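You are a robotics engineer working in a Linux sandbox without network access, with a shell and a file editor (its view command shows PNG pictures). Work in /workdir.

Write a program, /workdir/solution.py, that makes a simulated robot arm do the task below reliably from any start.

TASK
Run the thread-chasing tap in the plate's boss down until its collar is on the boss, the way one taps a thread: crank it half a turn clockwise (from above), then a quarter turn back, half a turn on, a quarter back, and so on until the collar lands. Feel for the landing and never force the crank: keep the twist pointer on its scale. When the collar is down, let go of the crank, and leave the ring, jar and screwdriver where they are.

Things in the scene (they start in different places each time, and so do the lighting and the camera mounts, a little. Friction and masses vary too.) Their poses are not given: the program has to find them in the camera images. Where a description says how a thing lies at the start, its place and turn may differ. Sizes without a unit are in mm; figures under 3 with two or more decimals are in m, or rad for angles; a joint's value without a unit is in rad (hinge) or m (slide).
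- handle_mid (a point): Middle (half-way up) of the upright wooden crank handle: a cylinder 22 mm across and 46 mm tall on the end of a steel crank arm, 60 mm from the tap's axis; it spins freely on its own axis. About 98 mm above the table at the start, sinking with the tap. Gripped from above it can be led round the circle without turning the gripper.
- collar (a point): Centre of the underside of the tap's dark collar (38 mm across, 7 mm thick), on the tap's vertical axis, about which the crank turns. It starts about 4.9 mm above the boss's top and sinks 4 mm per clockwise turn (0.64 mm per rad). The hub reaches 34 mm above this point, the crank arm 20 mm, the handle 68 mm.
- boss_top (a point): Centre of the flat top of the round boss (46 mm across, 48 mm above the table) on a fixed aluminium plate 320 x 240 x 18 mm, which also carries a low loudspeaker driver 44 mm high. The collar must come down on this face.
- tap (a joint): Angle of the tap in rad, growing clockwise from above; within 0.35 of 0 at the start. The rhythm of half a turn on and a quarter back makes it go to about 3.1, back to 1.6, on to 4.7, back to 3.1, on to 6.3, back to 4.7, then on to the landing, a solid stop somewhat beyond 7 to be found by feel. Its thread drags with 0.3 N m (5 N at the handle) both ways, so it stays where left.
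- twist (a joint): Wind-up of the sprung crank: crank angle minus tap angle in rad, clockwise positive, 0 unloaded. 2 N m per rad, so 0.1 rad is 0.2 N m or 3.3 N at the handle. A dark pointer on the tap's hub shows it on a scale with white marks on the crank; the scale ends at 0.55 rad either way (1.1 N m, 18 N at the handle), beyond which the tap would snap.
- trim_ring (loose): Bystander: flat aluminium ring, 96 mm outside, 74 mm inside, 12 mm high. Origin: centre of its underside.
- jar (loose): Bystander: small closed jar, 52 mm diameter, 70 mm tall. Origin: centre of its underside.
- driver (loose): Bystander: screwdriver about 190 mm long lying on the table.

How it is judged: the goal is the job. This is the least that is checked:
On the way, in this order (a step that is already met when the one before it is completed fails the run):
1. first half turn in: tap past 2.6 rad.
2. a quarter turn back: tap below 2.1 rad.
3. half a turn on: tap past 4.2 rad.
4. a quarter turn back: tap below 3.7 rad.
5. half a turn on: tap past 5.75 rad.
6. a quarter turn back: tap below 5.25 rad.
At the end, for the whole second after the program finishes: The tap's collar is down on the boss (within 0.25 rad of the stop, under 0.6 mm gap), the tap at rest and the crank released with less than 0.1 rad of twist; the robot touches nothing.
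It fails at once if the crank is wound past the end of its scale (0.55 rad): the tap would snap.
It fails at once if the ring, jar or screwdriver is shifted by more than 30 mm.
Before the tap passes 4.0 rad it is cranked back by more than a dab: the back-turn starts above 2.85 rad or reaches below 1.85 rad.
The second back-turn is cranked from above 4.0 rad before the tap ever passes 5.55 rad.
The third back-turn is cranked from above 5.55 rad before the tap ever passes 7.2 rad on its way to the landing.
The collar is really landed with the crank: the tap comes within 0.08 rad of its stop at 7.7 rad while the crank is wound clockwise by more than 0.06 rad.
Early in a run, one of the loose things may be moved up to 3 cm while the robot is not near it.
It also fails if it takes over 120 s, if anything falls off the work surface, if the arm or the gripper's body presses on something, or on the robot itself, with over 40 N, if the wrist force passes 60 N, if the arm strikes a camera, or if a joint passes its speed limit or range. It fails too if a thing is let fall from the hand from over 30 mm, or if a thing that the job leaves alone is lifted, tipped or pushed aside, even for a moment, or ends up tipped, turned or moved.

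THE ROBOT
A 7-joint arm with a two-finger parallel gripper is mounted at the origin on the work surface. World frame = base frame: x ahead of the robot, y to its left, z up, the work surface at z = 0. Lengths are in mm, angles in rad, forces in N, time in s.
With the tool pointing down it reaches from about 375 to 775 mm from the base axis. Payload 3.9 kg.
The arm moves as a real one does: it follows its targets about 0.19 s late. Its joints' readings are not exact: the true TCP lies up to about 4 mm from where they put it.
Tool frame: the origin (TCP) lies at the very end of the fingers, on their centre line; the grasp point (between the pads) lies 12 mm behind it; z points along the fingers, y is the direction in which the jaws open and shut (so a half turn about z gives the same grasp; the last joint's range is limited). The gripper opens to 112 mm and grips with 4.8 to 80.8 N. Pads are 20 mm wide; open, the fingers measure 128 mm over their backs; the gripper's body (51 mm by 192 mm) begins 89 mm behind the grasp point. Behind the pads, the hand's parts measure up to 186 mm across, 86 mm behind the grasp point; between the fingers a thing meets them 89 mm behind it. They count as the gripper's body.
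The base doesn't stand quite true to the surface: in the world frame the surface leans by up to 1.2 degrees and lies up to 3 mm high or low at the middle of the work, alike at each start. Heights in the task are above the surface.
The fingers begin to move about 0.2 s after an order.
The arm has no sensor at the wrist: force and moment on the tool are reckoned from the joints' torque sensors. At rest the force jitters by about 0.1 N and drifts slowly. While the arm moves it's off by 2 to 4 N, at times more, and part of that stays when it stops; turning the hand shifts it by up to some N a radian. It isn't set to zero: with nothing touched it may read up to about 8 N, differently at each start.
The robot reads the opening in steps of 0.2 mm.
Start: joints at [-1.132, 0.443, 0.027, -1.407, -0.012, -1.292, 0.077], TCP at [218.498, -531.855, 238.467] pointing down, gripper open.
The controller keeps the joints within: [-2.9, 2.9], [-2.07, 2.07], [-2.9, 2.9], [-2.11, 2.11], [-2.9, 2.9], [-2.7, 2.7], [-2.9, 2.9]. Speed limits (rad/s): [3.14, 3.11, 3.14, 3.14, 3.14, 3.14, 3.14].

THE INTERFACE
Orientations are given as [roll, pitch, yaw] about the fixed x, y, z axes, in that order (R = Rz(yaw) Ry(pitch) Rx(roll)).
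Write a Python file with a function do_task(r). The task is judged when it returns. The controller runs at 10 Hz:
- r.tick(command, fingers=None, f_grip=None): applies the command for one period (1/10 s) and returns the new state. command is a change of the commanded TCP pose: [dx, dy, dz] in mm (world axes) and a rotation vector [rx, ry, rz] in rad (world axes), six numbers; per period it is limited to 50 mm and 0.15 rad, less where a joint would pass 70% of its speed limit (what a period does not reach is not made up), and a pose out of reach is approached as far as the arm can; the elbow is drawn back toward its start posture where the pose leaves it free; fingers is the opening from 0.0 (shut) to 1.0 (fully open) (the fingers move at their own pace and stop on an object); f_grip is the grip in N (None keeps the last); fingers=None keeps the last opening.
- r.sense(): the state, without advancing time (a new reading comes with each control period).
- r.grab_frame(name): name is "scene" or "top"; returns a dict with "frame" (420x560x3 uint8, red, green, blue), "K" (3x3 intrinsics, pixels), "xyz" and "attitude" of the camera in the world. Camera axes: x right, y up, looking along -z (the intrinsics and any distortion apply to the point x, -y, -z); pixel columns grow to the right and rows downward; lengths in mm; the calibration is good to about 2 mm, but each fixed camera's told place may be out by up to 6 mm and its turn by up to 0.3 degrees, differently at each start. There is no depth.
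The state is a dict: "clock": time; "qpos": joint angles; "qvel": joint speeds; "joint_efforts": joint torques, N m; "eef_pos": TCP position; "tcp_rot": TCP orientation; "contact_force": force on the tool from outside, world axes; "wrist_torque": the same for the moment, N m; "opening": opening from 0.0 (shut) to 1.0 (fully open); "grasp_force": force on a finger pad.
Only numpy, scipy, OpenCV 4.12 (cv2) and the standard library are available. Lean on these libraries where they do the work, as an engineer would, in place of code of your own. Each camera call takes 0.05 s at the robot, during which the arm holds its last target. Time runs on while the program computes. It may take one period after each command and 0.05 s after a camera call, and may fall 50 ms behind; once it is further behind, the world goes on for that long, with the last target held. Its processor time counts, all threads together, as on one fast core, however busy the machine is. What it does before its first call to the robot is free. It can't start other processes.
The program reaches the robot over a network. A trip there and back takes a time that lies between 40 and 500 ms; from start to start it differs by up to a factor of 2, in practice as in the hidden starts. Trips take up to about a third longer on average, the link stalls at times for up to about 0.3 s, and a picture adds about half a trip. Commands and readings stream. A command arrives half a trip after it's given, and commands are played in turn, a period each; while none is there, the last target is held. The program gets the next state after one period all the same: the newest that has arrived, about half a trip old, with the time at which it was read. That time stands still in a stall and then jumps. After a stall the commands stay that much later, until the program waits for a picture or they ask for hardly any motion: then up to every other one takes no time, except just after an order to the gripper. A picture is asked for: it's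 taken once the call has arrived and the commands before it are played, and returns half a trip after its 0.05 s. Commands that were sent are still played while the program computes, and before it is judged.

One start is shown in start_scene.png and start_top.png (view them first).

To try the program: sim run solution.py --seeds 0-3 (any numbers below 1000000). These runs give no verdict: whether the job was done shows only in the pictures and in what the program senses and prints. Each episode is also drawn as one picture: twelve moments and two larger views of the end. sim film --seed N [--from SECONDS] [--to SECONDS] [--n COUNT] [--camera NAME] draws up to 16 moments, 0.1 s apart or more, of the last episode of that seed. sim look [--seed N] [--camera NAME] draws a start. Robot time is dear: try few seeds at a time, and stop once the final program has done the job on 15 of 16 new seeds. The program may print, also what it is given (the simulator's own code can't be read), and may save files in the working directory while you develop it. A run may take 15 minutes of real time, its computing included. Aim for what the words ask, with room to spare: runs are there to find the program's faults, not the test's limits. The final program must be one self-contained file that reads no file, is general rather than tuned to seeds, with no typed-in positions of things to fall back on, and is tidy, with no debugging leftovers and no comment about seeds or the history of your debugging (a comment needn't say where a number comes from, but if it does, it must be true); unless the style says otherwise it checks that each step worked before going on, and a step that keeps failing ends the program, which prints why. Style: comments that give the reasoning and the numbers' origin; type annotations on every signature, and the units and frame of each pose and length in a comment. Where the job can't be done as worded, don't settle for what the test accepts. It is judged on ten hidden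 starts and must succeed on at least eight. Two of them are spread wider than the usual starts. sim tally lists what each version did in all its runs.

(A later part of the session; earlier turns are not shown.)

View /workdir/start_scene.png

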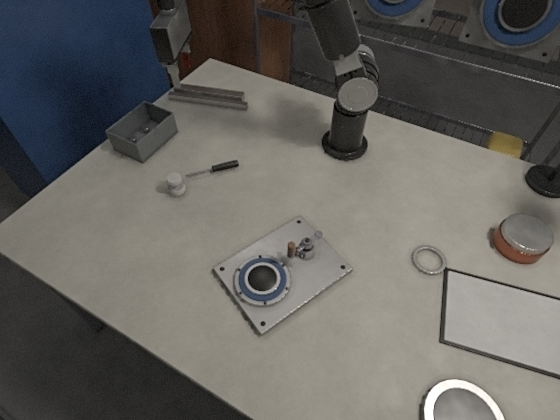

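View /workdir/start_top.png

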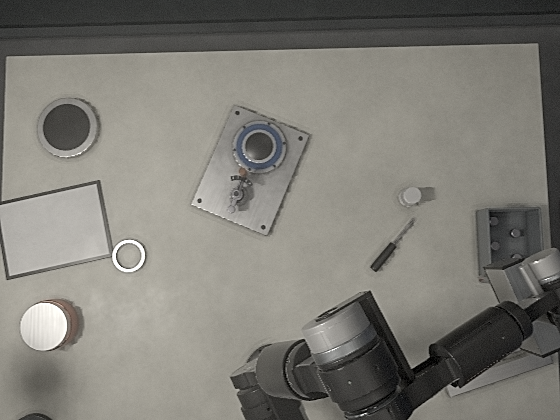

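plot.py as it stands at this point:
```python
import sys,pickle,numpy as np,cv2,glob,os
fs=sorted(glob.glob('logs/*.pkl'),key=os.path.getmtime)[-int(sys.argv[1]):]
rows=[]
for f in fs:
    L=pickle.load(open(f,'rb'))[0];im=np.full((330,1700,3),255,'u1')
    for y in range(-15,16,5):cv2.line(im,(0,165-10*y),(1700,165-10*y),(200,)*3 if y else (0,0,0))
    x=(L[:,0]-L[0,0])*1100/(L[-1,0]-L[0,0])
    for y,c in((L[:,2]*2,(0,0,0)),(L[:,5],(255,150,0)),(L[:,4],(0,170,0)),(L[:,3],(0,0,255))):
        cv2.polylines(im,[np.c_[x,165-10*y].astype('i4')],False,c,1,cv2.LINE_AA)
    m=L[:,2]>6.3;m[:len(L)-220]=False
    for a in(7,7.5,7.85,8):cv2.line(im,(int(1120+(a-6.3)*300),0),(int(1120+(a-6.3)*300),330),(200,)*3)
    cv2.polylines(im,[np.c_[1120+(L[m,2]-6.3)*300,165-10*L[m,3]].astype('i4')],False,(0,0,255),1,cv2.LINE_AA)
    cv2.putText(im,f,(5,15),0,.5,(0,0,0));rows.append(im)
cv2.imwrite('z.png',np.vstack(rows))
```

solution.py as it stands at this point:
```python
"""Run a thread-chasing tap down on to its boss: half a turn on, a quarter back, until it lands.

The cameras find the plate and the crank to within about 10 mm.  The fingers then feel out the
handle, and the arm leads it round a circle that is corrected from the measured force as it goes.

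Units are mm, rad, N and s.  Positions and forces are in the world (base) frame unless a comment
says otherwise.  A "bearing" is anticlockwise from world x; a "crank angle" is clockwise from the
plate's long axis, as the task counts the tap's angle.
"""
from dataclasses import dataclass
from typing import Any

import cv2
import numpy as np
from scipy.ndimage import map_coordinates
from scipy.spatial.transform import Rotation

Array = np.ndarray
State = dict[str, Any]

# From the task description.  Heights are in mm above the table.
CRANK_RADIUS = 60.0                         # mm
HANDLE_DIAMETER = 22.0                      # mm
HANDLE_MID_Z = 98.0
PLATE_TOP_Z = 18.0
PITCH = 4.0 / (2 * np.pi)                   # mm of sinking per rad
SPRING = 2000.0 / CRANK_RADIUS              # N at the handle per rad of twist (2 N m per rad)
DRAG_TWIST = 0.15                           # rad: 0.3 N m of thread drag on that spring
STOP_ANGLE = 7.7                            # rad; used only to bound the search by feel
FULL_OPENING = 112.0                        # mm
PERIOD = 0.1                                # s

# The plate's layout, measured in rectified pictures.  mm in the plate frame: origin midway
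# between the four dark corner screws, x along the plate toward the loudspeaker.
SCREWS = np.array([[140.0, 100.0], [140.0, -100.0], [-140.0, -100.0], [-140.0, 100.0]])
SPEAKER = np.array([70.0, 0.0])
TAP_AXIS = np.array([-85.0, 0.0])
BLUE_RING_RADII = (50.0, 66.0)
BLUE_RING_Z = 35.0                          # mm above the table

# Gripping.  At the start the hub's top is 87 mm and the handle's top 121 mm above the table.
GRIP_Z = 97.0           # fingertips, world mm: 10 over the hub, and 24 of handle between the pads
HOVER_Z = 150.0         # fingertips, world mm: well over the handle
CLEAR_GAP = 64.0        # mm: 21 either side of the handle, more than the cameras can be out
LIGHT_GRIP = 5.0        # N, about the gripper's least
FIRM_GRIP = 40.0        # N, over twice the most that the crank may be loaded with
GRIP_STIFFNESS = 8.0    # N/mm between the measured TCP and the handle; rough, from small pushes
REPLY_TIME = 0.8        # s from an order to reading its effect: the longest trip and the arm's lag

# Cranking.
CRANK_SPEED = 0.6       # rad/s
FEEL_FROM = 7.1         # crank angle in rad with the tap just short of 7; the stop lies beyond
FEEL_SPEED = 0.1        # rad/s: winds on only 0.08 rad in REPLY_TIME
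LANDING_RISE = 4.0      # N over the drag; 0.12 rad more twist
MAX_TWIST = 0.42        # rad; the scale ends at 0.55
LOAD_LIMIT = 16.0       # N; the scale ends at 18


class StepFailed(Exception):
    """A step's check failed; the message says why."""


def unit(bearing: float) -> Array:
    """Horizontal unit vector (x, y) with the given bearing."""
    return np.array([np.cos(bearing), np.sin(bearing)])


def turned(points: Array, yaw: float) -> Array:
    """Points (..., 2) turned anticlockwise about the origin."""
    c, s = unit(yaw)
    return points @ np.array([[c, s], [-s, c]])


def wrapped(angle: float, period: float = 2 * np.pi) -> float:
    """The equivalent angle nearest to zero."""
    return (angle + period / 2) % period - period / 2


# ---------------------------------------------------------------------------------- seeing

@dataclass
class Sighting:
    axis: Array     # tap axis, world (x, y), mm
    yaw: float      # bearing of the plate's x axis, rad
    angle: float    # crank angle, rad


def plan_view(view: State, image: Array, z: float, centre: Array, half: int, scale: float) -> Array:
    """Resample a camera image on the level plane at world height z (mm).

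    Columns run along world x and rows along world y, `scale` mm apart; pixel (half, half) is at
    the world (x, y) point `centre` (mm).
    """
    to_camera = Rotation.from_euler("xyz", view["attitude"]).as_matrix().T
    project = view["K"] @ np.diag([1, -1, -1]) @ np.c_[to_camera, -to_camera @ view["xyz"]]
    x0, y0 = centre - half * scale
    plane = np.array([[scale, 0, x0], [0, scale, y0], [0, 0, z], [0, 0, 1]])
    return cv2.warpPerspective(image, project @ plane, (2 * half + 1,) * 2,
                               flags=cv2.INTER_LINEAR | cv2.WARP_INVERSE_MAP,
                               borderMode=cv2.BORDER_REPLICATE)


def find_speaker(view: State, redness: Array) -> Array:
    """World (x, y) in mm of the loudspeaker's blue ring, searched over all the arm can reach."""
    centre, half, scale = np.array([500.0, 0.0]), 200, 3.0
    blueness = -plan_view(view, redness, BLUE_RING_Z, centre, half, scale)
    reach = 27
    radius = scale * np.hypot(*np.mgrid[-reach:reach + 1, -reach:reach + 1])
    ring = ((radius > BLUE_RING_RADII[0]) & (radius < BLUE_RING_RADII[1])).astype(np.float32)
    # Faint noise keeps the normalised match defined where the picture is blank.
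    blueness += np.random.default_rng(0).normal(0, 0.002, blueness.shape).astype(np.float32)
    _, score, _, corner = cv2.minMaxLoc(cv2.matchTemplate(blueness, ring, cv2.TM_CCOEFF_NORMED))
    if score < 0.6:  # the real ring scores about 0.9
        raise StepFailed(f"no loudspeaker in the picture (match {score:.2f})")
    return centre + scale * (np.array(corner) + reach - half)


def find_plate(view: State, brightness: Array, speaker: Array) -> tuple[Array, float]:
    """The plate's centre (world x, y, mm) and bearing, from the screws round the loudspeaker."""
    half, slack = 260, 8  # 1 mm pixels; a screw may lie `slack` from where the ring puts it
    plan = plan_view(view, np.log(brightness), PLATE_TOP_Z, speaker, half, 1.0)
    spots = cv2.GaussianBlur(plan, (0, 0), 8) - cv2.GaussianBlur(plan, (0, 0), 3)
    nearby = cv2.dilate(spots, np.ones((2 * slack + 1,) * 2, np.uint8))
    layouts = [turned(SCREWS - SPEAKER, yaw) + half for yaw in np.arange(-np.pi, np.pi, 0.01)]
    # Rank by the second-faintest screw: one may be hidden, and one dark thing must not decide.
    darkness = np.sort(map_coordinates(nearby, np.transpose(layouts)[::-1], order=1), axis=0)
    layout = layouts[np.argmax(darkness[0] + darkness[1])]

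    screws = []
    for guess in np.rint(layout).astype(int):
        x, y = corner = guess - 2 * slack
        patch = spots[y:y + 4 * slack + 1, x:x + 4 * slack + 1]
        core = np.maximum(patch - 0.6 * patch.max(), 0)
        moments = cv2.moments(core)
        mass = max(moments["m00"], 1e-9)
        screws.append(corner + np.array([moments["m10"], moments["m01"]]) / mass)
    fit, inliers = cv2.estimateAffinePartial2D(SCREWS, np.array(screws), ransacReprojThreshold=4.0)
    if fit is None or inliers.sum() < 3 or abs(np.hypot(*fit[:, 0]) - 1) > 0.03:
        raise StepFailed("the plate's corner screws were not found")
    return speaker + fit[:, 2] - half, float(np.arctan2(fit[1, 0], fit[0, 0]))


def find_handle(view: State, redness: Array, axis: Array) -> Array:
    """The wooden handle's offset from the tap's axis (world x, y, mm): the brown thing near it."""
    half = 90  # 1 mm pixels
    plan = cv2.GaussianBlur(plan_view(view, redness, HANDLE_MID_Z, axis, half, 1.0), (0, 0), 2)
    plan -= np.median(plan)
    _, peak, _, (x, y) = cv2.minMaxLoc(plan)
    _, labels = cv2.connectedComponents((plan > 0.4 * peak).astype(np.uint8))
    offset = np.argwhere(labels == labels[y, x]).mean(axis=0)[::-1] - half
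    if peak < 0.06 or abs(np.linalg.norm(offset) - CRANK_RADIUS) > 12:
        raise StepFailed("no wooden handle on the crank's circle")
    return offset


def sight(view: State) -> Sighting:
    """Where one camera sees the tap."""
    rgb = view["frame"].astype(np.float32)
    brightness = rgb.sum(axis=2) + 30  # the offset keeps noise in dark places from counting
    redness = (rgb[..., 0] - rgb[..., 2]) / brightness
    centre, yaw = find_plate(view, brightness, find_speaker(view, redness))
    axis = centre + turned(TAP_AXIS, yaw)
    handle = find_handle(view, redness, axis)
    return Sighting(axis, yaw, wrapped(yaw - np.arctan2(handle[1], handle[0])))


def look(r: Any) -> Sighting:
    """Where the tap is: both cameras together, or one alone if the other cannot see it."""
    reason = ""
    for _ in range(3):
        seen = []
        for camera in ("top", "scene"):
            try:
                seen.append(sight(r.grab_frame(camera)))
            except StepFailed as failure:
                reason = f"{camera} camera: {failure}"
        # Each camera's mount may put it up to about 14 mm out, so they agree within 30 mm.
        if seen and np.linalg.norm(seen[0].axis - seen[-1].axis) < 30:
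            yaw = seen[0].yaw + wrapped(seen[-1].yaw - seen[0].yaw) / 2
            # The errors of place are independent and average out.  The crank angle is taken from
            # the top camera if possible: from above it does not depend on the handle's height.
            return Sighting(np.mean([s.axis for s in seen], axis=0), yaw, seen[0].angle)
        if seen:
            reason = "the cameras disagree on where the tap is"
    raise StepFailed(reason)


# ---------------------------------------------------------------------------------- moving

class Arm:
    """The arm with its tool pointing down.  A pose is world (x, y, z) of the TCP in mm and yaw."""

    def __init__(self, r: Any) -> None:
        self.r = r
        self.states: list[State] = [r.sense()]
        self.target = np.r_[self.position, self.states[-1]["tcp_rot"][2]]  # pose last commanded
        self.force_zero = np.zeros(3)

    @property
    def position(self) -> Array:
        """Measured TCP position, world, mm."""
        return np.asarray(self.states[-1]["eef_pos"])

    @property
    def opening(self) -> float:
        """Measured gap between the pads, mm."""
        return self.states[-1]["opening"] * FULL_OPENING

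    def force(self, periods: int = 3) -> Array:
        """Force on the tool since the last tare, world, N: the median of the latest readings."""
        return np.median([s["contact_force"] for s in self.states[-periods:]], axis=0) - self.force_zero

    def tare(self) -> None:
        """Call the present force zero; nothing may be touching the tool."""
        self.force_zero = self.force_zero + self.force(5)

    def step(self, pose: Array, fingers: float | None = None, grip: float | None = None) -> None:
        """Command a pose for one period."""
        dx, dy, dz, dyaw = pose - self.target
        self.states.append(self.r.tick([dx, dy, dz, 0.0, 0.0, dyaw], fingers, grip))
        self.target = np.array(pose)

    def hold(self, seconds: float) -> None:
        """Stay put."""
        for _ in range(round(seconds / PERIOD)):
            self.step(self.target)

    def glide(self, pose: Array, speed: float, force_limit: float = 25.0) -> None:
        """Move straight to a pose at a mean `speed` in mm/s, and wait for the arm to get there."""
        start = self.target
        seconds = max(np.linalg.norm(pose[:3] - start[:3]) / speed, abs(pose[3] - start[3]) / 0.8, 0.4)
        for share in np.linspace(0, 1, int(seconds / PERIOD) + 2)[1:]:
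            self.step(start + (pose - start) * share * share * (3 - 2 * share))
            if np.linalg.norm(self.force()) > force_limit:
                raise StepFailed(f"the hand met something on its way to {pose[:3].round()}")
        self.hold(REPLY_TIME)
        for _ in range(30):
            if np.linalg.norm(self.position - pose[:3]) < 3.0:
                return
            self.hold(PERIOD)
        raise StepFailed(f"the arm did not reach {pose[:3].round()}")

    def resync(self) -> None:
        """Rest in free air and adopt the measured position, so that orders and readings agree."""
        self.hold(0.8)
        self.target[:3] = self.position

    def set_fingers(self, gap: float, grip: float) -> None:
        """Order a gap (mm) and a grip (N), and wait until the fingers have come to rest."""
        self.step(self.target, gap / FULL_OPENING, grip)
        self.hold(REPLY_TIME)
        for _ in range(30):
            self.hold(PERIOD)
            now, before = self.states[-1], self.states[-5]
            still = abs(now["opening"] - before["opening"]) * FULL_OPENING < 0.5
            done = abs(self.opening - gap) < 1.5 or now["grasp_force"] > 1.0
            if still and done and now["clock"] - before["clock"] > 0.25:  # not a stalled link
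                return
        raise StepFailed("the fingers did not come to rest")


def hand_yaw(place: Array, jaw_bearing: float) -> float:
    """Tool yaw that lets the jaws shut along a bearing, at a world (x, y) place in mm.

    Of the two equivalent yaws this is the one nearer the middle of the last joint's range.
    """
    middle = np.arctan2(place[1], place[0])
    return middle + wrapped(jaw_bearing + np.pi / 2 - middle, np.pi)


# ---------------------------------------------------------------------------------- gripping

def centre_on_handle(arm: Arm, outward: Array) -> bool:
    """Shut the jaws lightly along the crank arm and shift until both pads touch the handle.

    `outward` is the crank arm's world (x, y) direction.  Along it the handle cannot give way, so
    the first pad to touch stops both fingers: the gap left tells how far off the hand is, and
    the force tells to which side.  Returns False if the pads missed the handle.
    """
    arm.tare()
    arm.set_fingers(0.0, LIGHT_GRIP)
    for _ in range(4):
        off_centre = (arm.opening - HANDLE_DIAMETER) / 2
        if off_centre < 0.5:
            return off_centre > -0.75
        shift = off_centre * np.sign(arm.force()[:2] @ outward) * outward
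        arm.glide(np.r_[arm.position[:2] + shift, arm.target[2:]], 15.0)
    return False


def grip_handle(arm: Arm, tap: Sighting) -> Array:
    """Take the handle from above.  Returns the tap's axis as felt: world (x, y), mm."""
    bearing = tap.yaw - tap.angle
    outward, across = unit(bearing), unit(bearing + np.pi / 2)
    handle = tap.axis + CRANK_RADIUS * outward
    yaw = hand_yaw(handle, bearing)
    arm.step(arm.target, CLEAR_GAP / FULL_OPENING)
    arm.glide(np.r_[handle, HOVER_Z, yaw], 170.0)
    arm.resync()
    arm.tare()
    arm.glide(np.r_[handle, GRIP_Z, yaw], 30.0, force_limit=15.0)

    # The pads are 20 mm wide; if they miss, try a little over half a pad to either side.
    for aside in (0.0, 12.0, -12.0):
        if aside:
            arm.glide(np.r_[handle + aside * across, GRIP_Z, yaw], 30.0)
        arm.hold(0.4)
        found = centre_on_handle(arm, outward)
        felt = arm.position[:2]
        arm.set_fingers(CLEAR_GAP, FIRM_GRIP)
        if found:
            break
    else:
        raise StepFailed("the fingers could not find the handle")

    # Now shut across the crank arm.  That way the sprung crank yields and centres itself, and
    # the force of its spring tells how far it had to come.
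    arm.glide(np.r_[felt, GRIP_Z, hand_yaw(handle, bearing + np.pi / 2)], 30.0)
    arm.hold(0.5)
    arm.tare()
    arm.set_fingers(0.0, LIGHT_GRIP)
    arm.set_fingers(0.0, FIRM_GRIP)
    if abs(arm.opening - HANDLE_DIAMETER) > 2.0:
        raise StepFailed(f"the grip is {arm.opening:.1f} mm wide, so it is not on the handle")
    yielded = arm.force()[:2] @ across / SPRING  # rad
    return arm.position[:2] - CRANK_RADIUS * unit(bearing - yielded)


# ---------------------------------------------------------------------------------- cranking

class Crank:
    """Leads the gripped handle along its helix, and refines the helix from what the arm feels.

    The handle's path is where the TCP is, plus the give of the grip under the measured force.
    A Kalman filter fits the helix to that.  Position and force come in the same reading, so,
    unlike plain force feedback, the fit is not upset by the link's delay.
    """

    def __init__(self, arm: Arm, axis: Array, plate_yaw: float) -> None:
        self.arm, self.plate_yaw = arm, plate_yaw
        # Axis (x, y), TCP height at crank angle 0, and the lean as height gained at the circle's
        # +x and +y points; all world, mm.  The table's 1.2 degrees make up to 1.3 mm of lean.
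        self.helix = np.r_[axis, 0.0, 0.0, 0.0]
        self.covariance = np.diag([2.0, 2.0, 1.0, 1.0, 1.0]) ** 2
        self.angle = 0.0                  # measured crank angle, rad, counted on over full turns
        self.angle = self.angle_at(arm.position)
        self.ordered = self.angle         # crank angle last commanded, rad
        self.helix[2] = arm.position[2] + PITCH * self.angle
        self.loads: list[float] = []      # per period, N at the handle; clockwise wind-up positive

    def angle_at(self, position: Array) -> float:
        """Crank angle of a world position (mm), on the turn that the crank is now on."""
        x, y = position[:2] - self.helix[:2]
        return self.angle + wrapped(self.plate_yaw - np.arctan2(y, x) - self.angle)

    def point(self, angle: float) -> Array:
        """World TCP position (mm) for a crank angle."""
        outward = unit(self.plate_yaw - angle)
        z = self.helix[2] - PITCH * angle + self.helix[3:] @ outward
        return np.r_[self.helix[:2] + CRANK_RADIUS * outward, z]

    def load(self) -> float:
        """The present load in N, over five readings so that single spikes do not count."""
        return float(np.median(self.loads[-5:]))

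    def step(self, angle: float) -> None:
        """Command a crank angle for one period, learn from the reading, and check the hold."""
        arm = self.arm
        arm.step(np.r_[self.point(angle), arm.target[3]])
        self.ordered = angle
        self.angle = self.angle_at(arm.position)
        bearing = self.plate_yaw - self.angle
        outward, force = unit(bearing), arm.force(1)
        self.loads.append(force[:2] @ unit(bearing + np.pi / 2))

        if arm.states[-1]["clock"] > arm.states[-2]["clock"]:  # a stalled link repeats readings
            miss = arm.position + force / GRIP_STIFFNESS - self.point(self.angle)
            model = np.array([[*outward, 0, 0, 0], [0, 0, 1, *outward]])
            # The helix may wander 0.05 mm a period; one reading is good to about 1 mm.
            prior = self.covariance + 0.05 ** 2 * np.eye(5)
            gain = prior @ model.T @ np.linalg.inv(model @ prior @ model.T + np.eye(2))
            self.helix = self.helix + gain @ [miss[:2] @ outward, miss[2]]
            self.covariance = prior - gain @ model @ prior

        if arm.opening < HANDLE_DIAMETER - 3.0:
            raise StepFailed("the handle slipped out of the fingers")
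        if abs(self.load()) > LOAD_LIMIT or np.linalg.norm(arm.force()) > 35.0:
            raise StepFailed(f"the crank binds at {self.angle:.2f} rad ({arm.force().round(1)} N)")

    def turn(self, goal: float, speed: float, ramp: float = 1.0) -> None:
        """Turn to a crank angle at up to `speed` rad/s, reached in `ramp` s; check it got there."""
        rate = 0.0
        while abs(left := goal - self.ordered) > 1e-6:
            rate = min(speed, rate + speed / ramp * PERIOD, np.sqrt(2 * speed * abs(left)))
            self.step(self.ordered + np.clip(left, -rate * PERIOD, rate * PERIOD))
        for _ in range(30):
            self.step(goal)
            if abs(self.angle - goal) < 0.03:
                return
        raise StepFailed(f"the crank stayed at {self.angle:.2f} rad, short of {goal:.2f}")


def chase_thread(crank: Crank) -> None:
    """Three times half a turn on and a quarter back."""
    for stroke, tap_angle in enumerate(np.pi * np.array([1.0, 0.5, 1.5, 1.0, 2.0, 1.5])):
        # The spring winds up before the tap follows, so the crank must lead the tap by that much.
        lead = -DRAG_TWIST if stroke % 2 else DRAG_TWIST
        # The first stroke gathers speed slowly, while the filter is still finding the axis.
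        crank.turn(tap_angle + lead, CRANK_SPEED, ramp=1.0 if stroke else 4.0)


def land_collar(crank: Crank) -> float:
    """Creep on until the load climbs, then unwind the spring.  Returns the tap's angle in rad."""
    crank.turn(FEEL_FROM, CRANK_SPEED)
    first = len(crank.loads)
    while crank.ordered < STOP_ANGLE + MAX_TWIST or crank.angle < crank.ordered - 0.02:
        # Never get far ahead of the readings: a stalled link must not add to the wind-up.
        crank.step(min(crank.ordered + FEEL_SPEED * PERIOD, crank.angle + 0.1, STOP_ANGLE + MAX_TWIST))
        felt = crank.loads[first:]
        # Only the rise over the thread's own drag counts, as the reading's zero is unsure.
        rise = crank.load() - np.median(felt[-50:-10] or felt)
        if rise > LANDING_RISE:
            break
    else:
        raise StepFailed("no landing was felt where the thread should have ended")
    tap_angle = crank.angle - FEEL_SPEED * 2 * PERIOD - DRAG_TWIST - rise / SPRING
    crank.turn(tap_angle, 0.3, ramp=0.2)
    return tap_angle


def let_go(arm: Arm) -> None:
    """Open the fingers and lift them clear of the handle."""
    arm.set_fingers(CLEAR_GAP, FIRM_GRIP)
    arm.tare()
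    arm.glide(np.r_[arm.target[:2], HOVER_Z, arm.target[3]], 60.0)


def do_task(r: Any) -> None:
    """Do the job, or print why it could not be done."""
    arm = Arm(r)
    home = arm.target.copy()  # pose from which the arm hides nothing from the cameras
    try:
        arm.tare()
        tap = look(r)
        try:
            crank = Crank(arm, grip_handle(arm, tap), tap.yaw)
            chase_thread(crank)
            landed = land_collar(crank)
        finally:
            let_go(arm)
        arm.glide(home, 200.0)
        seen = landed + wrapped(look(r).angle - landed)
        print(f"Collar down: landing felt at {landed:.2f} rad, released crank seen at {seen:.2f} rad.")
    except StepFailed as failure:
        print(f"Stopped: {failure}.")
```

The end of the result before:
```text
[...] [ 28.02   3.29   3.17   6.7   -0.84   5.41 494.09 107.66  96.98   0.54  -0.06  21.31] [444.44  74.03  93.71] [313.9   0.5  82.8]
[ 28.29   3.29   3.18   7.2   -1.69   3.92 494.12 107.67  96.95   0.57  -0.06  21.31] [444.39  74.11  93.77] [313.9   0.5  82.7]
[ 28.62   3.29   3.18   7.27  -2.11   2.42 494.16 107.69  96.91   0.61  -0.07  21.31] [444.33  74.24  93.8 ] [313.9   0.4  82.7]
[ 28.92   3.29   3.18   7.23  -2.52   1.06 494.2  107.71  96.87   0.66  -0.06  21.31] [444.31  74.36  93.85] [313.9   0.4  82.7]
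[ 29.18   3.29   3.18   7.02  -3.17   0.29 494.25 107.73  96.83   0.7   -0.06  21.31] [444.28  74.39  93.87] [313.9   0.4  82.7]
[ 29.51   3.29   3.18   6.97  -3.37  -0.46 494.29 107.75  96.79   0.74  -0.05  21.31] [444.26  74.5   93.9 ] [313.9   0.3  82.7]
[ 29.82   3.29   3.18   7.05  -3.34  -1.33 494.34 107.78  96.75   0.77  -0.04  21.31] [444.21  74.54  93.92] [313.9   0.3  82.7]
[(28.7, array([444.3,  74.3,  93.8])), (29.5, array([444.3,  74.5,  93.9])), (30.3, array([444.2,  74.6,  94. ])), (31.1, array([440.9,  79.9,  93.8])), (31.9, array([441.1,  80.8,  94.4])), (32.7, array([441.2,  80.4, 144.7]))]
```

```bash
cd /workdir; cat > kin.py <<'E'
import pickle,numpy as np,glob
from scipy.spatial.transform import Rotation as Ro
np.set_printoptions(suppress=True,precision=3,linewidth=200)
S=[s for f in glob.glob('logs/*.pkl') for s in pickle.load(open(f,'rb'))[2]]+[x[2] for x in pickle.load(open('e1.pkl','rb'))]
Q=np.array([s['qpos'] for s in S]);X=np.array([s['eef_pos'] for s in S])
ax='zyzyzyz';sg=[1,1,1,-1,1,-1,1]
import itertools
best=[]
for sg in itertools.product([1,-1],repeat=3):
  sg=[1,1,1,sg[0],sg[1],sg[2],1]
  R=Ro.identity(len(Q));Rs=[]
  for i in range(7):
    R=R*Ro.from_euler(ax[i],sg[i]*Q[:,i:i+1]);Rs.append(R.as_matrix())
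  A=np.stack([Rs[0][:,:,2],Rs[2][:,:,2],Rs[2][:,:,0],Rs[4][:,:,2],Rs[3][:,:,0],Rs[6][:,:,2],Rs[5][:,:,0]],2).reshape(-1,7)
  p,*_=np.linalg.lstsq(A,X.ravel(),rcond=None);print(sg,p,(A@p-X.ravel()).std())
E
python3 kin.py
```

```text
[1, 1, 1, 1, 1, 1, 1] [-514.907 1117.376  382.743  353.268  174.103  315.389 -349.98 ] 21.04349755209734
[1, 1, 1, 1, 1, -1, 1] [  1.298 168.496 811.779 398.243 289.101 -63.808 -12.609] 20.996008609590575
[1, 1, 1, 1, -1, 1, 1] [  0.074 172.016 816.504 347.506 170.8   -30.549  58.54 ] 21.013828021805423
[1, 1, 1, 1, -1, -1, 1] [  59.884  106.501  889.158  519.459  301.149 -100.407   50.138] 20.825179238284633
[1, 1, 1, -1, 1, 1, 1] [ 33.756 447.096   1.011 480.39  102.785   5.949 -48.025] 19.61331346005935
[1, 1, 1, -1, 1, -1, 1] [2452.081  440.691  -20.652  401.716   55.506 2459.384  -48.635] 19.393793553525125
[1, 1, 1, -1, -1, 1, 1] [-399.689  438.012    5.091   -4.525 -640.583 -176.943  367.32 ] 19.391559395070185
[1, 1, 1, -1, -1, -1, 1] [ 19.246 448.043  26.123 420.552  37.657  16.962  22.135] 19.662844486563728
```

```bash
cd /workdir; sed -i 's/A=np.stack(.*/A=np.stack([Rs[0][:,:,2],Rs[2][:,:,2],Rs[4][:,:,2],Rs[6][:,:,2],Rs[1][:,:,1],Rs[3][:,:,1],Rs[5][:,:,1]],2).reshape(-1,7)/' kin.py; python3 kin.py
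```

```text
[1, 1, 1, 1, 1, 1, 1] [-1052.406  1796.896  -233.395   635.351   193.264  -803.607   570.522] 38.76757003664612
[1, 1, 1, 1, 1, -1, 1] [-652.67   908.752 -104.32   -36.863  242.313 -745.452  461.889] 43.31793572985917
[1, 1, 1, 1, -1, 1, 1] [-581.779  682.537  -97.436 -154.286  230.954  125.184 -397.694] 42.90365388401935
[1, 1, 1, 1, -1, -1, 1] [-607.121  789.407 -194.35    55.851  176.845  187.112 -407.126] 43.222287004017836
[1, 1, 1, -1, 1, 1, 1] [-73.282 464.179 387.382   0.324  76.829 -70.372 -45.189] 0.5228983433392923
[1, 1, 1, -1, 1, -1, 1] [276.63 465.62 386.9  351.41  76.4  -68.71 -46.3 ] 1.5643757396669193e-13
[1, 1, 1, -1, -1, 1, 1] [ -73.529  464.282  387.184    0.443   76.789 -160.219   44.89 ] 0.5659146033547512
[1, 1, 1, -1, -1, -1, 1] [ -73.69   464.086  387.805   -0.832   76.408 -159.903   44.947] 0.5664374506347835
```

```bash
cd /workdir; python3 - <<'E'
s=open('solution.py').read()
def rep(a,b):
    global s
    assert s.count(a)==1,a
    s=s.replace(a,b)
def between(a,b,new):
    global s
    i=s.index(a);j=s.index(b,i);s=s[:i]+new+s[j:]
rep('''HOVER_Z = 150.0         # fingertips, world mm: well over the handle''','''HOVER_Z = 200.0         # fingertips, world mm: clear of everything, and in reach near the base''')
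rep('''
# Cranking.
''','''
# Reach, from a fit of the arm's geometry to its joint and TCP readings.
WRIST_TO_TCP = 351.0    # mm
NEAREST_WRIST = 420.0   # mm from the base axis; at gripping height the elbow's limit is near 390
PAD_SETBACK = 12.0      # mm from the TCP back to the grasp point (given)

# Cranking.
''')
rep('''CRANK_SPEED = 0.6       # rad/s
''','''CRANK_SPEED = 0.6       # rad/s
ARM_GIVE = 0.08         # rad by which the soft arm trails its target under the drag (0.1 measured)
''')
rep('MAX_TWIST = 0.42 ','MAX_TWIST = 0.38 ')
between('class Arm:','    @property','''def attitude(pose: Array) -> Rotation:
    """The tool's orientation in the world for a pose (see Arm)."""
    return Rotation.from_euler("xyz", [np.pi, pose[4], pose[3]])


class Arm:
    """The arm with its tool pointing down.

    A pose is five numbers: world (x, y, z) of the TCP in mm, then in rad the yaw and the tilt
    about the jaws' axis.  A positive tilt moves the wrist along the yaw's bearing.
    """

    def __init__(self, r: Any) -> None:
        self.r = r
        self.states: list[State] = [r.sense()]
        self.target = np.r_[self.position, self.states[-1]["tcp_rot"][2], 0.0]  # last commanded
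        self.force_zero = np.zeros(3)

''')
rep('''        dx, dy, dz, dyaw = pose - self.target
        self.states.append(self.r.tick([dx, dy, dz, 0.0, 0.0, dyaw], fingers, grip))
''','''        turn = (attitude(pose) * attitude(self.target).inv()).as_rotvec()
        self.states.append(self.r.tick(np.r_[pose[:3] - self.target[:3], turn], fingers, grip))
''')
rep('''        seconds = max(np.linalg.norm(pose[:3] - start[:3]) / speed, abs(pose[3] - start[3]) / 0.8, 0.4)
''','''        change = pose - start
        seconds = max(np.linalg.norm(change[:3]) / speed, np.linalg.norm(change[3:]) / 0.8, 0.4)
''')
rep("start + (pose - start) * share","start + change * share")
rep("pose[:3]) < 3.0:","pose[:3]) < 5.0:  # friction leaves it up to 2 mm off")
between("    def resync","    def set_fingers","")
between("def grip_handle","    # The pads are 20",'''def cranking_pose(handle: Array, axis: Array, bearing: float) -> Array:
    """The pose in which to hold the handle, given it and the tap's axis (world x, y, mm).

    The jaws shut roughly across the crank arm, whose bearing is given.  Where the circle passes
    too near the base for the elbow, the hand is tilted to keep the wrist farther out.  Flat pads
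    allow that tilt only about the jaws' axis, so they are first turned a little to face the base.
    """
    from_base = np.arctan2(axis[1], axis[0])
    skew = np.clip(wrapped(from_base - bearing, np.pi), -0.5, 0.5)
    yaw = hand_yaw(axis, bearing + skew + np.pi / 2)
    lacking = NEAREST_WRIST - (np.linalg.norm(axis) - CRANK_RADIUS)
    tilt = np.clip(lacking / (WRIST_TO_TCP * np.cos(yaw - from_base)), 0.0, 0.3)
    return np.r_[handle - PAD_SETBACK * np.sin(tilt) * unit(yaw), GRIP_Z, yaw, tilt]


def grip_handle(arm: Arm, tap: Sighting) -> Array:
    """Take the handle from above.  Returns the centre of the TCP's circle: world (x, y), mm."""
    bearing = tap.yaw - tap.angle
    outward, across = unit(bearing), unit(bearing + np.pi / 2)
    handle = tap.axis + CRANK_RADIUS * outward
    yaw = hand_yaw(handle, bearing)
    arm.step(arm.target, CLEAR_GAP / FULL_OPENING)
    arm.glide(np.r_[handle, HOVER_Z, yaw, 0.0], 170.0)
    arm.tare()
    arm.glide(np.r_[handle, GRIP_Z, yaw, 0.0], 40.0, force_limit=15.0)

''')
rep("GRIP_Z, yaw], 30.0)","GRIP_Z, yaw, 0.0], 30.0)")
rep("np.r_[felt, GRIP_Z, hand_yaw(handle, bearing + np.pi / 2)]","cranking_pose(felt, tap.axis, bearing)")
rep("self.point(angle), arm.target[3]]","self.point(angle), arm.target[3:]]")
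rep("HOVER_Z, arm.target[3]], 60.0","HOVER_Z, arm.target[3:]], 70.0")
between("    def turn(","def chase_thread",'''    def sweep(self, angle: float, speed: float, ramp: float) -> None:
        """Move the target to a crank angle at up to `speed` rad/s, reached in `ramp` s; wait."""
        rate = 0.0
        while abs(left := angle - self.ordered) > 1e-6:
            rate = min(speed, rate + speed / ramp * PERIOD, np.sqrt(2 * speed * abs(left)))
            self.step(self.ordered + np.clip(left, -rate * PERIOD, rate * PERIOD))
        for _ in range(round(REPLY_TIME / PERIOD)):
            self.step(angle)

    def turn(self, goal: float, ramp: float = 1.0) -> None:
        """Turn against the thread's drag until the measured crank angle has reached `goal`."""
        way = np.sign(goal - self.angle)
        self.sweep(goal + way * ARM_GIVE, CRANK_SPEED, ramp)
        for _ in range(3):
            short = way * (goal - self.angle)
            if short < 0.08:
                return
            self.sweep(self.ordered + way * min(short, 0.12), CRANK_SPEED, 1.0)
        raise StepFailed(f"the crank stayed at {self.angle:.2f} rad, short of {goal:.2f}")


''')
rep("tap_angle + lead, CRANK_SPEED, ramp","tap_angle + lead, ramp")
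between("    crank.turn(FEEL_FROM","        felt = crank.loads",'''    crank.turn(FEEL_FROM)
    first = len(crank.loads)
    while crank.angle < STOP_ANGLE + MAX_TWIST and crank.ordered < crank.angle + 0.5:
        crank.step(crank.ordered + FEEL_SPEED * PERIOD)
''')
rep("crank.turn(tap_angle, 0.3, ramp=0.2)","crank.sweep(tap_angle, 0.4, ramp=0.2)")
open('solution.py','w').write(s)
E
rm logs/*; cat solution.py dev_tail.py > exp.py; sim run exp.py --seeds 10-11; python3 plot.py 2
```

View /workdir/z.png

```text
seed 10: ran (87.28 s)
  peaks (forces smoothed over 0.04 s; joint_speed as a share of its limit): {'wrist_N': 31.31, 'joint_speed': 0.34}
  printed:
    Collar down: landing felt at 7.73 rad, released crank seen at 7.71 rad.
    key 42056 axis [ 591. -110.] vis err [-0.  -1.2] felt err [ 0.4 -0.5] t0 17.9 lean [ 0.8 -0.5]
    max crank 8.072  |load| 12.8 |Fr| 15.6 |Fz| 28.6 q4 -1.70..-1.29 turns [np.float64(3.31), np.float64(1.39), np.float64(4.85), np.float64(2.98), np.float64(6.45), np.float64(4.56), np.float64(8.07)]
seed 11: ran (85.68 s)
  peaks (forces smoothed over 0.04 s; joint_speed as a share of its limit): {'wrist_N': 22.79, 'joint_speed': 0.3}
  printed:
    Collar down: landing felt at 7.74 rad, released crank seen at 7.70 rad.
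    key 12210 axis [439.  16.] vis err [-3.7 -5.4] felt err [ 1.  -0.5] t0 17.0 lean [ 0.6 -0.2]
    max crank 8.083  |load| 14.3 |Fr| 11.9 |Fz| 22.4 q4 -2.01..-1.68 turns [np.float64(3.26), np.float64(1.37), np.float64(4.9), np.float64(2.94), np.float64(6.46), np.float64(4.56), np.float64(8.08)]
seed 10 drawn, picture: /workdir/pics/film_17_10.png
seed 11 drawn, picture: /workdir/pics/film_17_11.png
2 run
```

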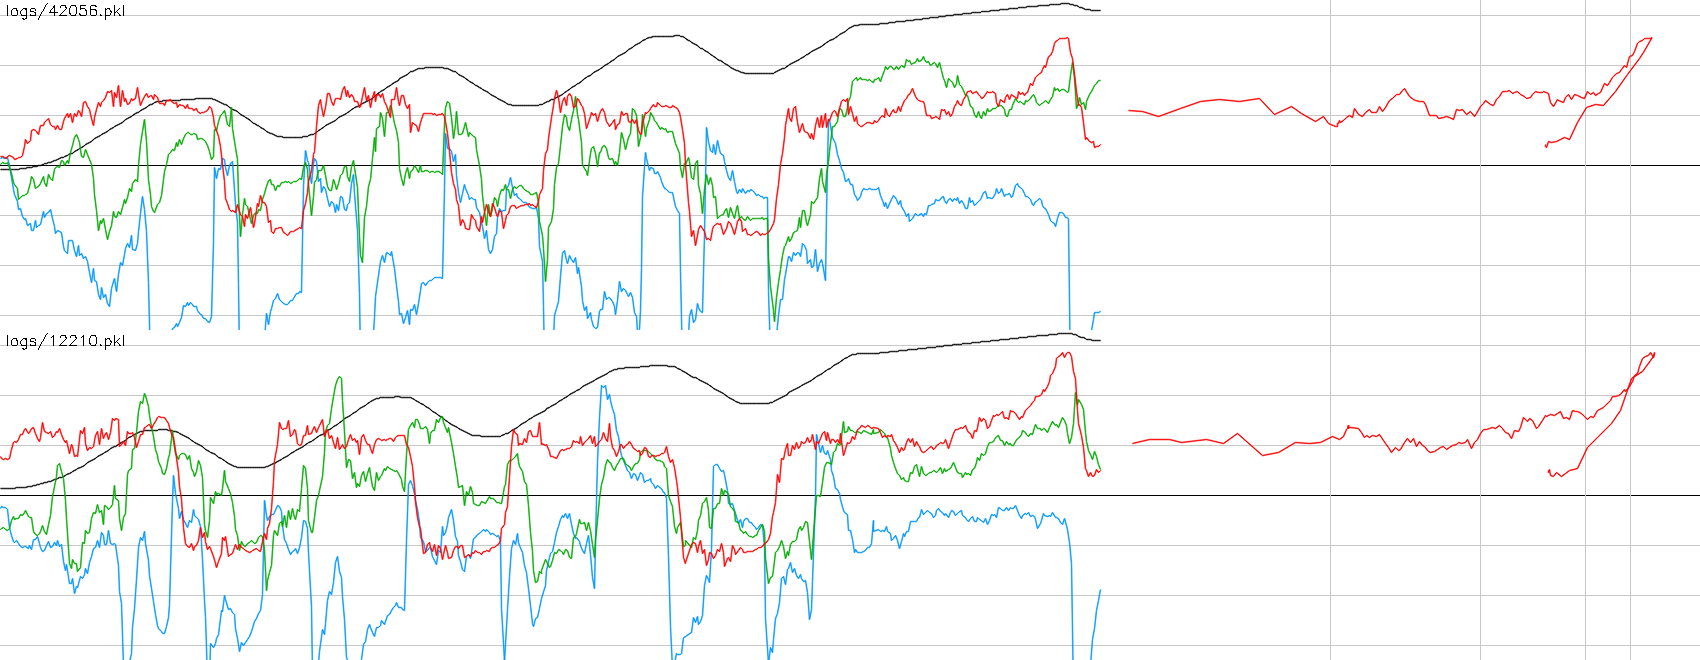

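```bash
cd /workdir; cat > an.py <<'E'
import pickle,numpy as np,glob
np.set_printoptions(suppress=True,precision=2,linewidth=200)
for f in glob.glob('logs/*.pkl'):
  L,F,S=pickle.load(open(f,'rb'));d={s['clock']:s for s in S};S=[d[t] for t in L[:,0]]
  qv=np.gradient(L[:,12:19],axis=0)*10;sg=np.tanh(qv/.004)
  for i in range(1,len(sg)):
    m=abs(qv[i])<.003;sg[i,m]=sg[i-1,m]
  A=np.c_[sg[:,[0,1,3,5]],L[:,3],np.ones(len(L))]
  for c in(4,5):
    p,*_=np.linalg.lstsq(A,L[:,c],rcond=None);print(f,c,p,L[:,c].std().round(1),(A@p-L[:,c]).std().round(1))
  z=np.array([s['eef_pos'][2] for s in S])+L[:,2]*.6366
  print(np.c_[L[:,[0,2,4,5,6,7,8,9,10]],z,sg[:,[1,3]]][::14])
E
python3 an.py
```

View /workdir/pics/film_17_11.png

```text
logs/12210.pkl 4 [ 0.65 -0.05 -0.4   0.41  0.25  0.02] 4.4 4.0
logs/12210.pkl 5 [-0.55 -2.8  -2.76 -0.82  0.09 -7.25] 5.8 3.8
[[ 16.98   0.34  -3.44  -1.3  440.15  15.71  97.7   -0.03   0.05  97.75  -0.85  -0.83]
 [ 18.36   0.39  -1.51  -5.2  440.08  15.83  97.6   -0.07   0.15  97.97  -1.    -1.  ]
 [ 19.77   0.72  -0.2   -5.18 440.11  15.88  97.55   0.03   0.24  97.93  -1.    -1.  ]
 [ 21.13   1.31  -7.65  -9.3  439.89  15.73  97.26   0.8    0.38  97.41  -1.    -1.  ]
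 [ 22.56   2.13  -1.03  -4.93 439.75  15.69  97.27   0.87   0.43  96.92  -1.    -1.  ]
 [ 23.97   2.91   2.62 -15.86 440.12  15.52  96.77   0.84  -0.16  97.84   1.     1.  ]
 [ 25.38   3.25   4.   -13.01 440.26  15.34  97.18   1.01   0.34  97.93   0.72   0.64]
 [ 26.76   2.99   4.17  -2.48 440.19  15.31  97.19   0.93   0.32  96.99  -1.    -1.  ]
 [ 28.18   2.17  -2.54 -18.89 440.18  15.37  97.12   1.07   0.52  97.45   1.     1.  ]
 [ 29.57   1.42  -3.49 -13.31 440.24  15.44  97.07   1.12   0.62  97.4    1.     1.  ]
 [ 30.97   1.37  -4.11  -9.98 440.26  15.51  96.93   1.06   0.75  97.24   0.71  -1.  ]
 [ 32.35   1.98  -1.57  -5.44 440.02  15.32  97.1    0.8    0.6   96.84  -1.    -1.  ]
 [ 33.75   2.78  -2.28 -22.43 440.04  15.26  96.94   0.86   0.41  97.84   1.     1.  ]
 [ 35.17   3.68  11.65  -8.26 440.22  15.06  97.08   1.02   0.51  98.41   1.     1.  ]
 [ 36.58   4.56   2.14 -13.5  440.08  14.69  96.53   0.42   0.2   98.7    1.     1.  ]
 [ 37.96   4.9    2.45 -11.27 439.78  14.49  96.62   0.53   0.2   98.73   0.91   0.78]
 [ 39.38   4.62   7.04  -2.76 439.83  14.57  96.87   0.74   0.37  98.27  -1.    -1.  ]
 [ 40.77   3.75   6.74  -3.78 439.65  14.96  96.87   0.74   0.36  97.58  -1.    -1.  ]
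 [ 42.17   3.     0.26  -5.06 439.6   15.01  96.79   0.85   0.39  96.85  -0.98  -1.  ]
 [ 43.58   2.94  -0.7   -4.05 439.68  14.99  96.82   0.81   0.38  96.8   -0.65  -0.94]
 [ 44.98   3.65   1.3   -7.09 439.77  14.99  96.81   0.84   0.46  97.64   1.     1.  ]
 [ 46.37   4.43  -7.15  -5.87 439.79  15.    96.57   0.58   0.02  97.58   1.     1.  ]
 [ 47.73   5.21  -3.8   -4.22 439.76  15.01  96.77   0.8   -0.03  98.07   1.     1.  ]
 [ 49.17   6.     1.73  10.73 439.6   15.01  97.02   0.9   -0.35  97.63  -1.    -1.  ]
 [ 50.57   6.36   2.86   2.3  439.57  15.08  97.32   0.94  -0.76  98.13  -0.88  -0.69]
 [ 51.98   6.46   3.57   0.63 439.48  15.22  97.27   0.93  -0.71  98.18  -0.93  -0.64]
 [ 53.35   6.22  -3.58 -15.84 439.24  15.44  96.91   0.63  -0.47  98.64   1.     1.  ]
 [ 54.77   5.5   -1.6   -8.42 438.87  15.36  96.81   0.4   -0.52  98.44   0.89   0.74]
 [ 56.17   4.71  -1.62  -1.56 439.16  15.72  97.07   0.58  -0.09  97.52  -1.    -1.  ]
 [ 57.58   4.56  -3.23  -2.92 439.15  15.68  96.99   0.61  -0.18  97.49  -0.71  -0.94]
 [ 58.98   5.05  -5.66  -7.5  439.05  15.55  96.8    0.55  -0.38  98.18   1.     1.  ]
 [ 60.33   5.77  -5.22  -8.67 439.02  15.56  96.78   0.57  -0.35  98.44   0.89  -1.  ]
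 [ 61.77   6.65   4.92   0.11 439.27  15.34  97.23   0.63  -0.87  98.39  -1.    -1.  ]
 [ 63.17   7.06   6.34  -5.57 439.26  15.65  97.04   0.79  -0.74  98.32  -0.91  -0.81]
 [ 64.57   7.17   3.99  -4.56 439.26  15.66  96.97   0.84  -0.68  98.02  -0.98  -1.  ]
 [ 65.97   7.31   2.23  -2.28 439.24  15.61  96.88   0.9   -0.62  97.71  -0.97  -1.  ]
 [ 67.38   7.45   2.63  -2.02 439.24  15.59  96.93   0.86  -0.65  97.64  -0.96  -1.  ]
 [ 68.78   7.6    1.94  -2.38 439.3   15.66  96.96   0.83  -0.67  97.58  -0.97  -1.  ]
 [ 70.16   7.73   5.85  -2.21 439.28  15.65  96.99   0.78  -0.68  97.54  -0.98  -1.  ]
 [ 71.56   7.88   6.43  -2.07 439.23  15.62  97.07   0.69  -0.69  97.48  -0.95  -1.  ]
 [ 72.97   8.01   6.73  -2.1  439.18  15.61  97.11   0.63  -0.69  97.5   -0.88  -0.98]
 [ 74.38   8.    10.21 -16.86 439.25  15.64  97.05   0.67  -0.64  98.26   1.     1.  ]]
logs/42056.pkl 4 [-0.88 -0.62 -1.13 -0.38  0.48 -0.72] 5.0 4.1
logs/42056.pkl 5 [-0.36 -5.02 -2.86 -2.1  -0.09 -9.19] 6.5 3.7
[[  17.9    -0.22    0.05    0.66  591.59 -110.07   97.56    0.02   -0.01   97.52   -0.92   -0.96]
 [  19.3    -0.16   -2.99   -5.34  591.45 -109.81   97.44   -0.08    0.07   97.88   -0.84   -0.93]
 [  20.73    0.17   -1.56   -5.31  591.5  -109.23   97.44   -0.11    0.03   98.02   -1.     -1.  ]
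 [  22.12    0.76    2.52   -8.08  591.28 -109.83   97.32    0.09    0.35   97.95   -1.     -1.  ]
 [  23.5     1.58   -5.36  -13.21  591.37 -109.71   96.59    0.98    0.33   96.98   -1.     -1.  ]
 [  24.92    2.37   -2.37   -8.25  591.71 -109.57   96.49    1.12    0.32   96.51   -1.     -1.  ]
 [  26.27    3.1    -4.78  -26.38  592.36 -109.94   96.27    1.1    -0.01   97.57    1.      1.  ]
 [  27.73    3.25    2.03  -15.24  592.83 -110.42   96.19    1.09   -0.14   97.4     0.99    1.  ]
 [  29.1     3.31    1.94  -15.66  592.97 -110.58   96.33    1.05    0.     97.46    0.75    0.76]
 [  30.5     2.78    3.63    0.3   592.54 -110.54   96.57    0.67   -0.05   96.35   -0.88   -0.7 ]
 [  31.89    1.95   -4.47  -17.75  592.89 -110.13   96.22    1.22    0.75   97.04    1.      1.  ]
 [  33.33    1.39   -1.66  -13.98  592.89 -110.15   96.36    1.29    0.59   97.27    0.98    0.91]
 [  34.73    1.51   -5.04   -1.82  592.82 -110.35   96.56    1.29    0.39   96.24   -1.     -1.  ]
 [  36.12    2.29   -2.47   -3.91  592.46 -110.51   96.72    0.91    0.26   96.41   -1.     -1.  ]
 [  37.52    3.09   -9.75  -28.57  592.37 -110.54   96.45    0.92   -0.04   97.3     1.      1.  ]
 [  38.92    3.92    5.25   -8.84  592.51 -110.73   96.45    1.09   -0.08   97.53    1.      1.  ]
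 [  40.32    4.74   -0.02  -13.99  592.35 -111.02   96.18    0.73   -0.19   97.93    1.      1.  ]
 [  41.71    4.85   -0.75  -11.28  592.08 -111.26   96.2     0.76   -0.18   97.99    0.95    0.84]
 [  43.11    4.32    4.28   -2.4   592.14 -111.01   96.47    0.9     0.06   97.14   -1.     -1.  ]
 [  44.52    3.49   -4.32   -8.46  591.94 -110.78   96.35    1.13   -0.02   96.22   -1.     -1.  ]
 [  45.92    2.98   -2.24   -3.24  591.84 -110.75   96.44    1.03   -0.07   95.95   -0.8    -0.68]
 [  47.33    3.07   -8.34  -14.19  591.88 -110.76   96.37    1.1    -0.1    96.2    -0.8     1.  ]
 [  48.69    3.78    3.41   -9.01  592.07 -110.95   96.34    1.24    0.02   97.39    1.      1.  ]
 [  50.11    4.66    1.17  -16.38  592.01 -111.05   96.12    0.97   -0.06   97.99    1.      1.  ]
 [  51.53    5.53    3.27  -12.63  591.48 -111.25   96.05    0.89   -0.07   98.63    1.      1.  ]
 [  52.89    6.32    3.64    0.61  590.89 -111.04   96.27    0.98   -0.35   97.94   -1.     -1.  ]
 [  54.3     6.45    3.37   -2.75  590.79 -110.92   96.48    1.02   -0.63   98.05   -0.84   -0.7 ]
 [  55.7     5.92   -2.03  -14.29  590.51 -110.78   96.2     0.68   -0.57   98.35    0.99    0.94]
 [  57.12    5.08   -4.61    0.37  591.02 -110.26   96.34    0.84   -0.28   96.96   -1.     -1.  ]
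 [  58.5     4.57   -5.51   -2.46  591.06 -110.19   96.36    0.84   -0.26   96.72   -0.94   -0.83]
 [  59.93    4.67  -13.24  -17.01  591.   -110.41   96.13    0.81   -0.49   97.22    1.      1.  ]
 [  61.33    5.39   -4.57   -7.89  591.09 -110.44   96.09    0.76   -0.54   97.67    1.      1.  ]
 [  62.73    6.18    0.33    4.57  591.01 -110.41   96.18    0.8    -0.65   97.45   -0.87   -1.  ]
 [  64.12    6.95    8.51   -2.94  591.12 -110.42   96.51    0.74   -1.01   98.1    -1.     -1.  ]
 [  65.53    7.05    8.37   -3.06  591.09 -110.2    96.56    0.72   -1.06   98.16   -0.98   -1.  ]
 [  66.92    7.21   10.56   -5.13  591.09 -110.07   96.54    0.73   -1.04   98.16   -0.99   -1.  ]
 [  68.28    7.36   10.03   -3.93  591.11 -109.98   96.48    0.76   -1.     97.98   -0.99   -1.  ]
 [  69.68    7.52    8.91   -3.28  591.13 -109.94   96.47    0.77   -0.99   97.67   -0.98   -1.  ]
 [  71.12    7.67    5.37   -2.72  591.11 -109.97   96.38    0.88   -0.93   97.32   -0.98   -1.  ]
 [  72.51    7.81    5.6    -2.8   591.08 -109.99   96.37    0.89   -0.93   97.2    -0.98   -1.  ]
 [  73.93    7.94    6.63   -3.61  591.04 -110.02   96.38    0.87   -0.93   97.15   -0.96   -1.  ]
 [  75.33    8.06    7.5    -4.8   591.07 -110.     96.38    0.87   -0.93   97.23   -0.96   -1.  ]
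 [  76.68    7.78    6.34  -17.76  591.21 -109.66   96.12    0.9    -0.61   98.06    1.      1.  ]]
```

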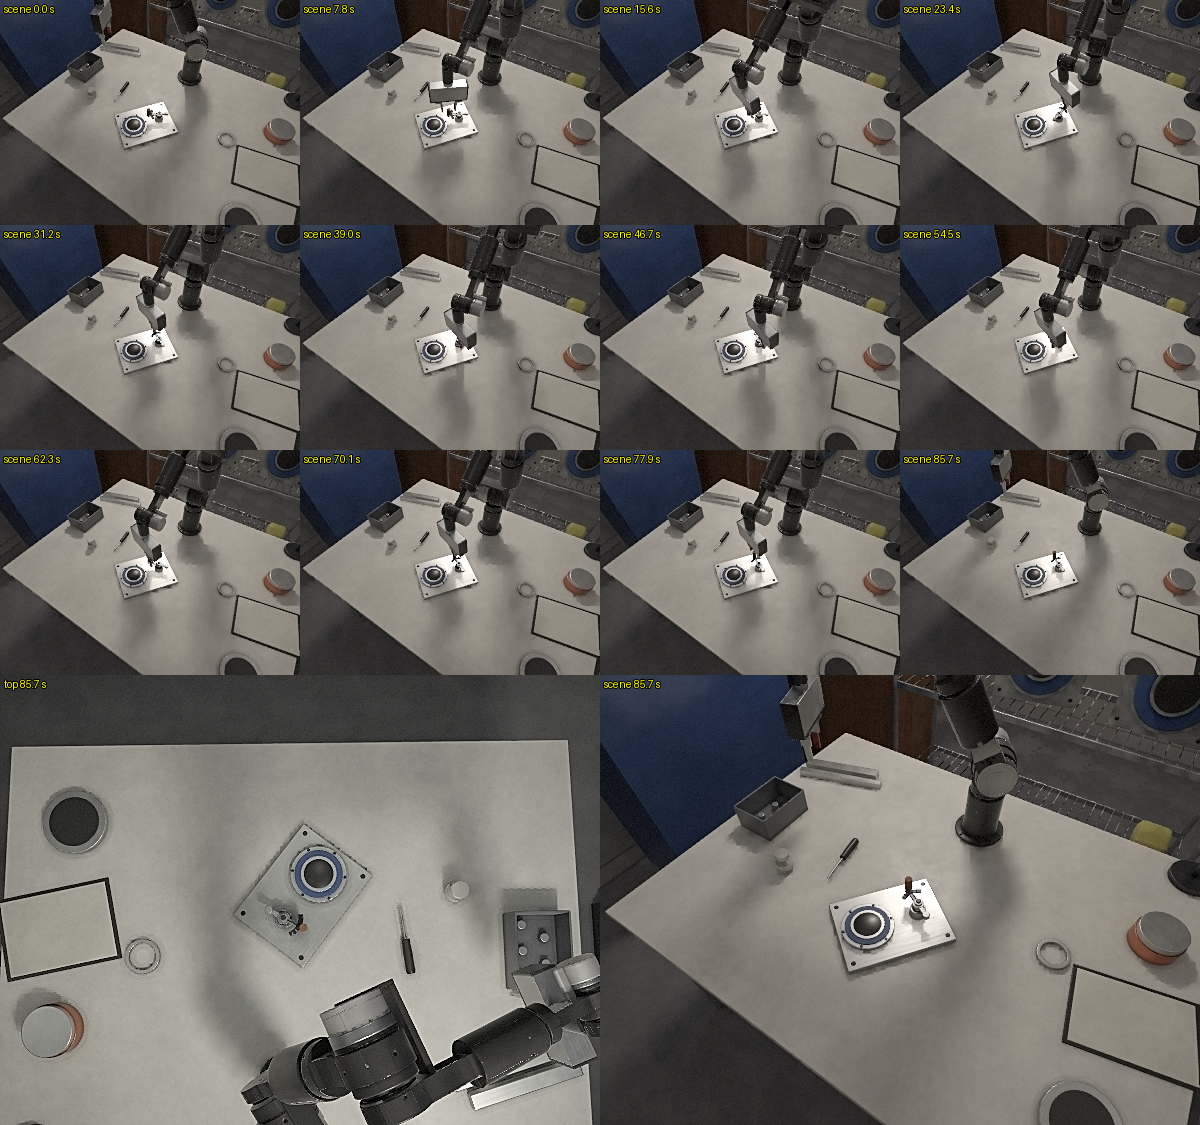

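```bash
cd /workdir; cat > plot2.py <<'E'
import sys,pickle,numpy as np,cv2,glob,os
fs=sorted(glob.glob('logs/*.pkl'),key=os.path.getmtime)[-int(sys.argv[1]):]
rows=[]
for f in fs:
    L,F,_=pickle.load(open(f,'rb'));im=np.full((260,700,3),255,'u1')
    X=lambda a:(a-6.8)*500;Y=lambda v:250-15*v
    for y in range(0,16,5):cv2.line(im,(0,Y(y)),(700,Y(y)),(200,)*3)
    for a in(7,7.5,7.7,7.85,8):cv2.line(im,(int(X(a)),0),(int(X(a)),330),(200,)*3)
    m=L[:,2]>6.8;cv2.polylines(im,[np.c_[X(L[m,2]),Y(L[m,3])].astype('i4')],False,(0,0,255),1,cv2.LINE_AA)
    m=(L[:,2]<2)&(np.arange(len(L))<90);cv2.polylines(im,[np.c_[X(L[m,2]+2*np.pi),Y(L[m,3])].astype('i4')],False,(255,0,0),1,cv2.LINE_AA)
    cv2.putText(im,f,(5,15),0,.5,(0,0,0))
    import solution as S
    v=F[-2];s=S.sight(v);o=S.plan_view(v,v['frame'],80,s.axis,130,.6)[:260,:260,::-1]
    rows.append(np.hstack([im,o[::-1]]))
if len(rows)%2:rows.append(rows[0]*0)
cv2.imwrite('z2.png',np.hstack([np.vstack(rows[::2]),np.vstack(rows[1::2])]))
E
python3 plot2.py 2
```

View /workdir/z2.png

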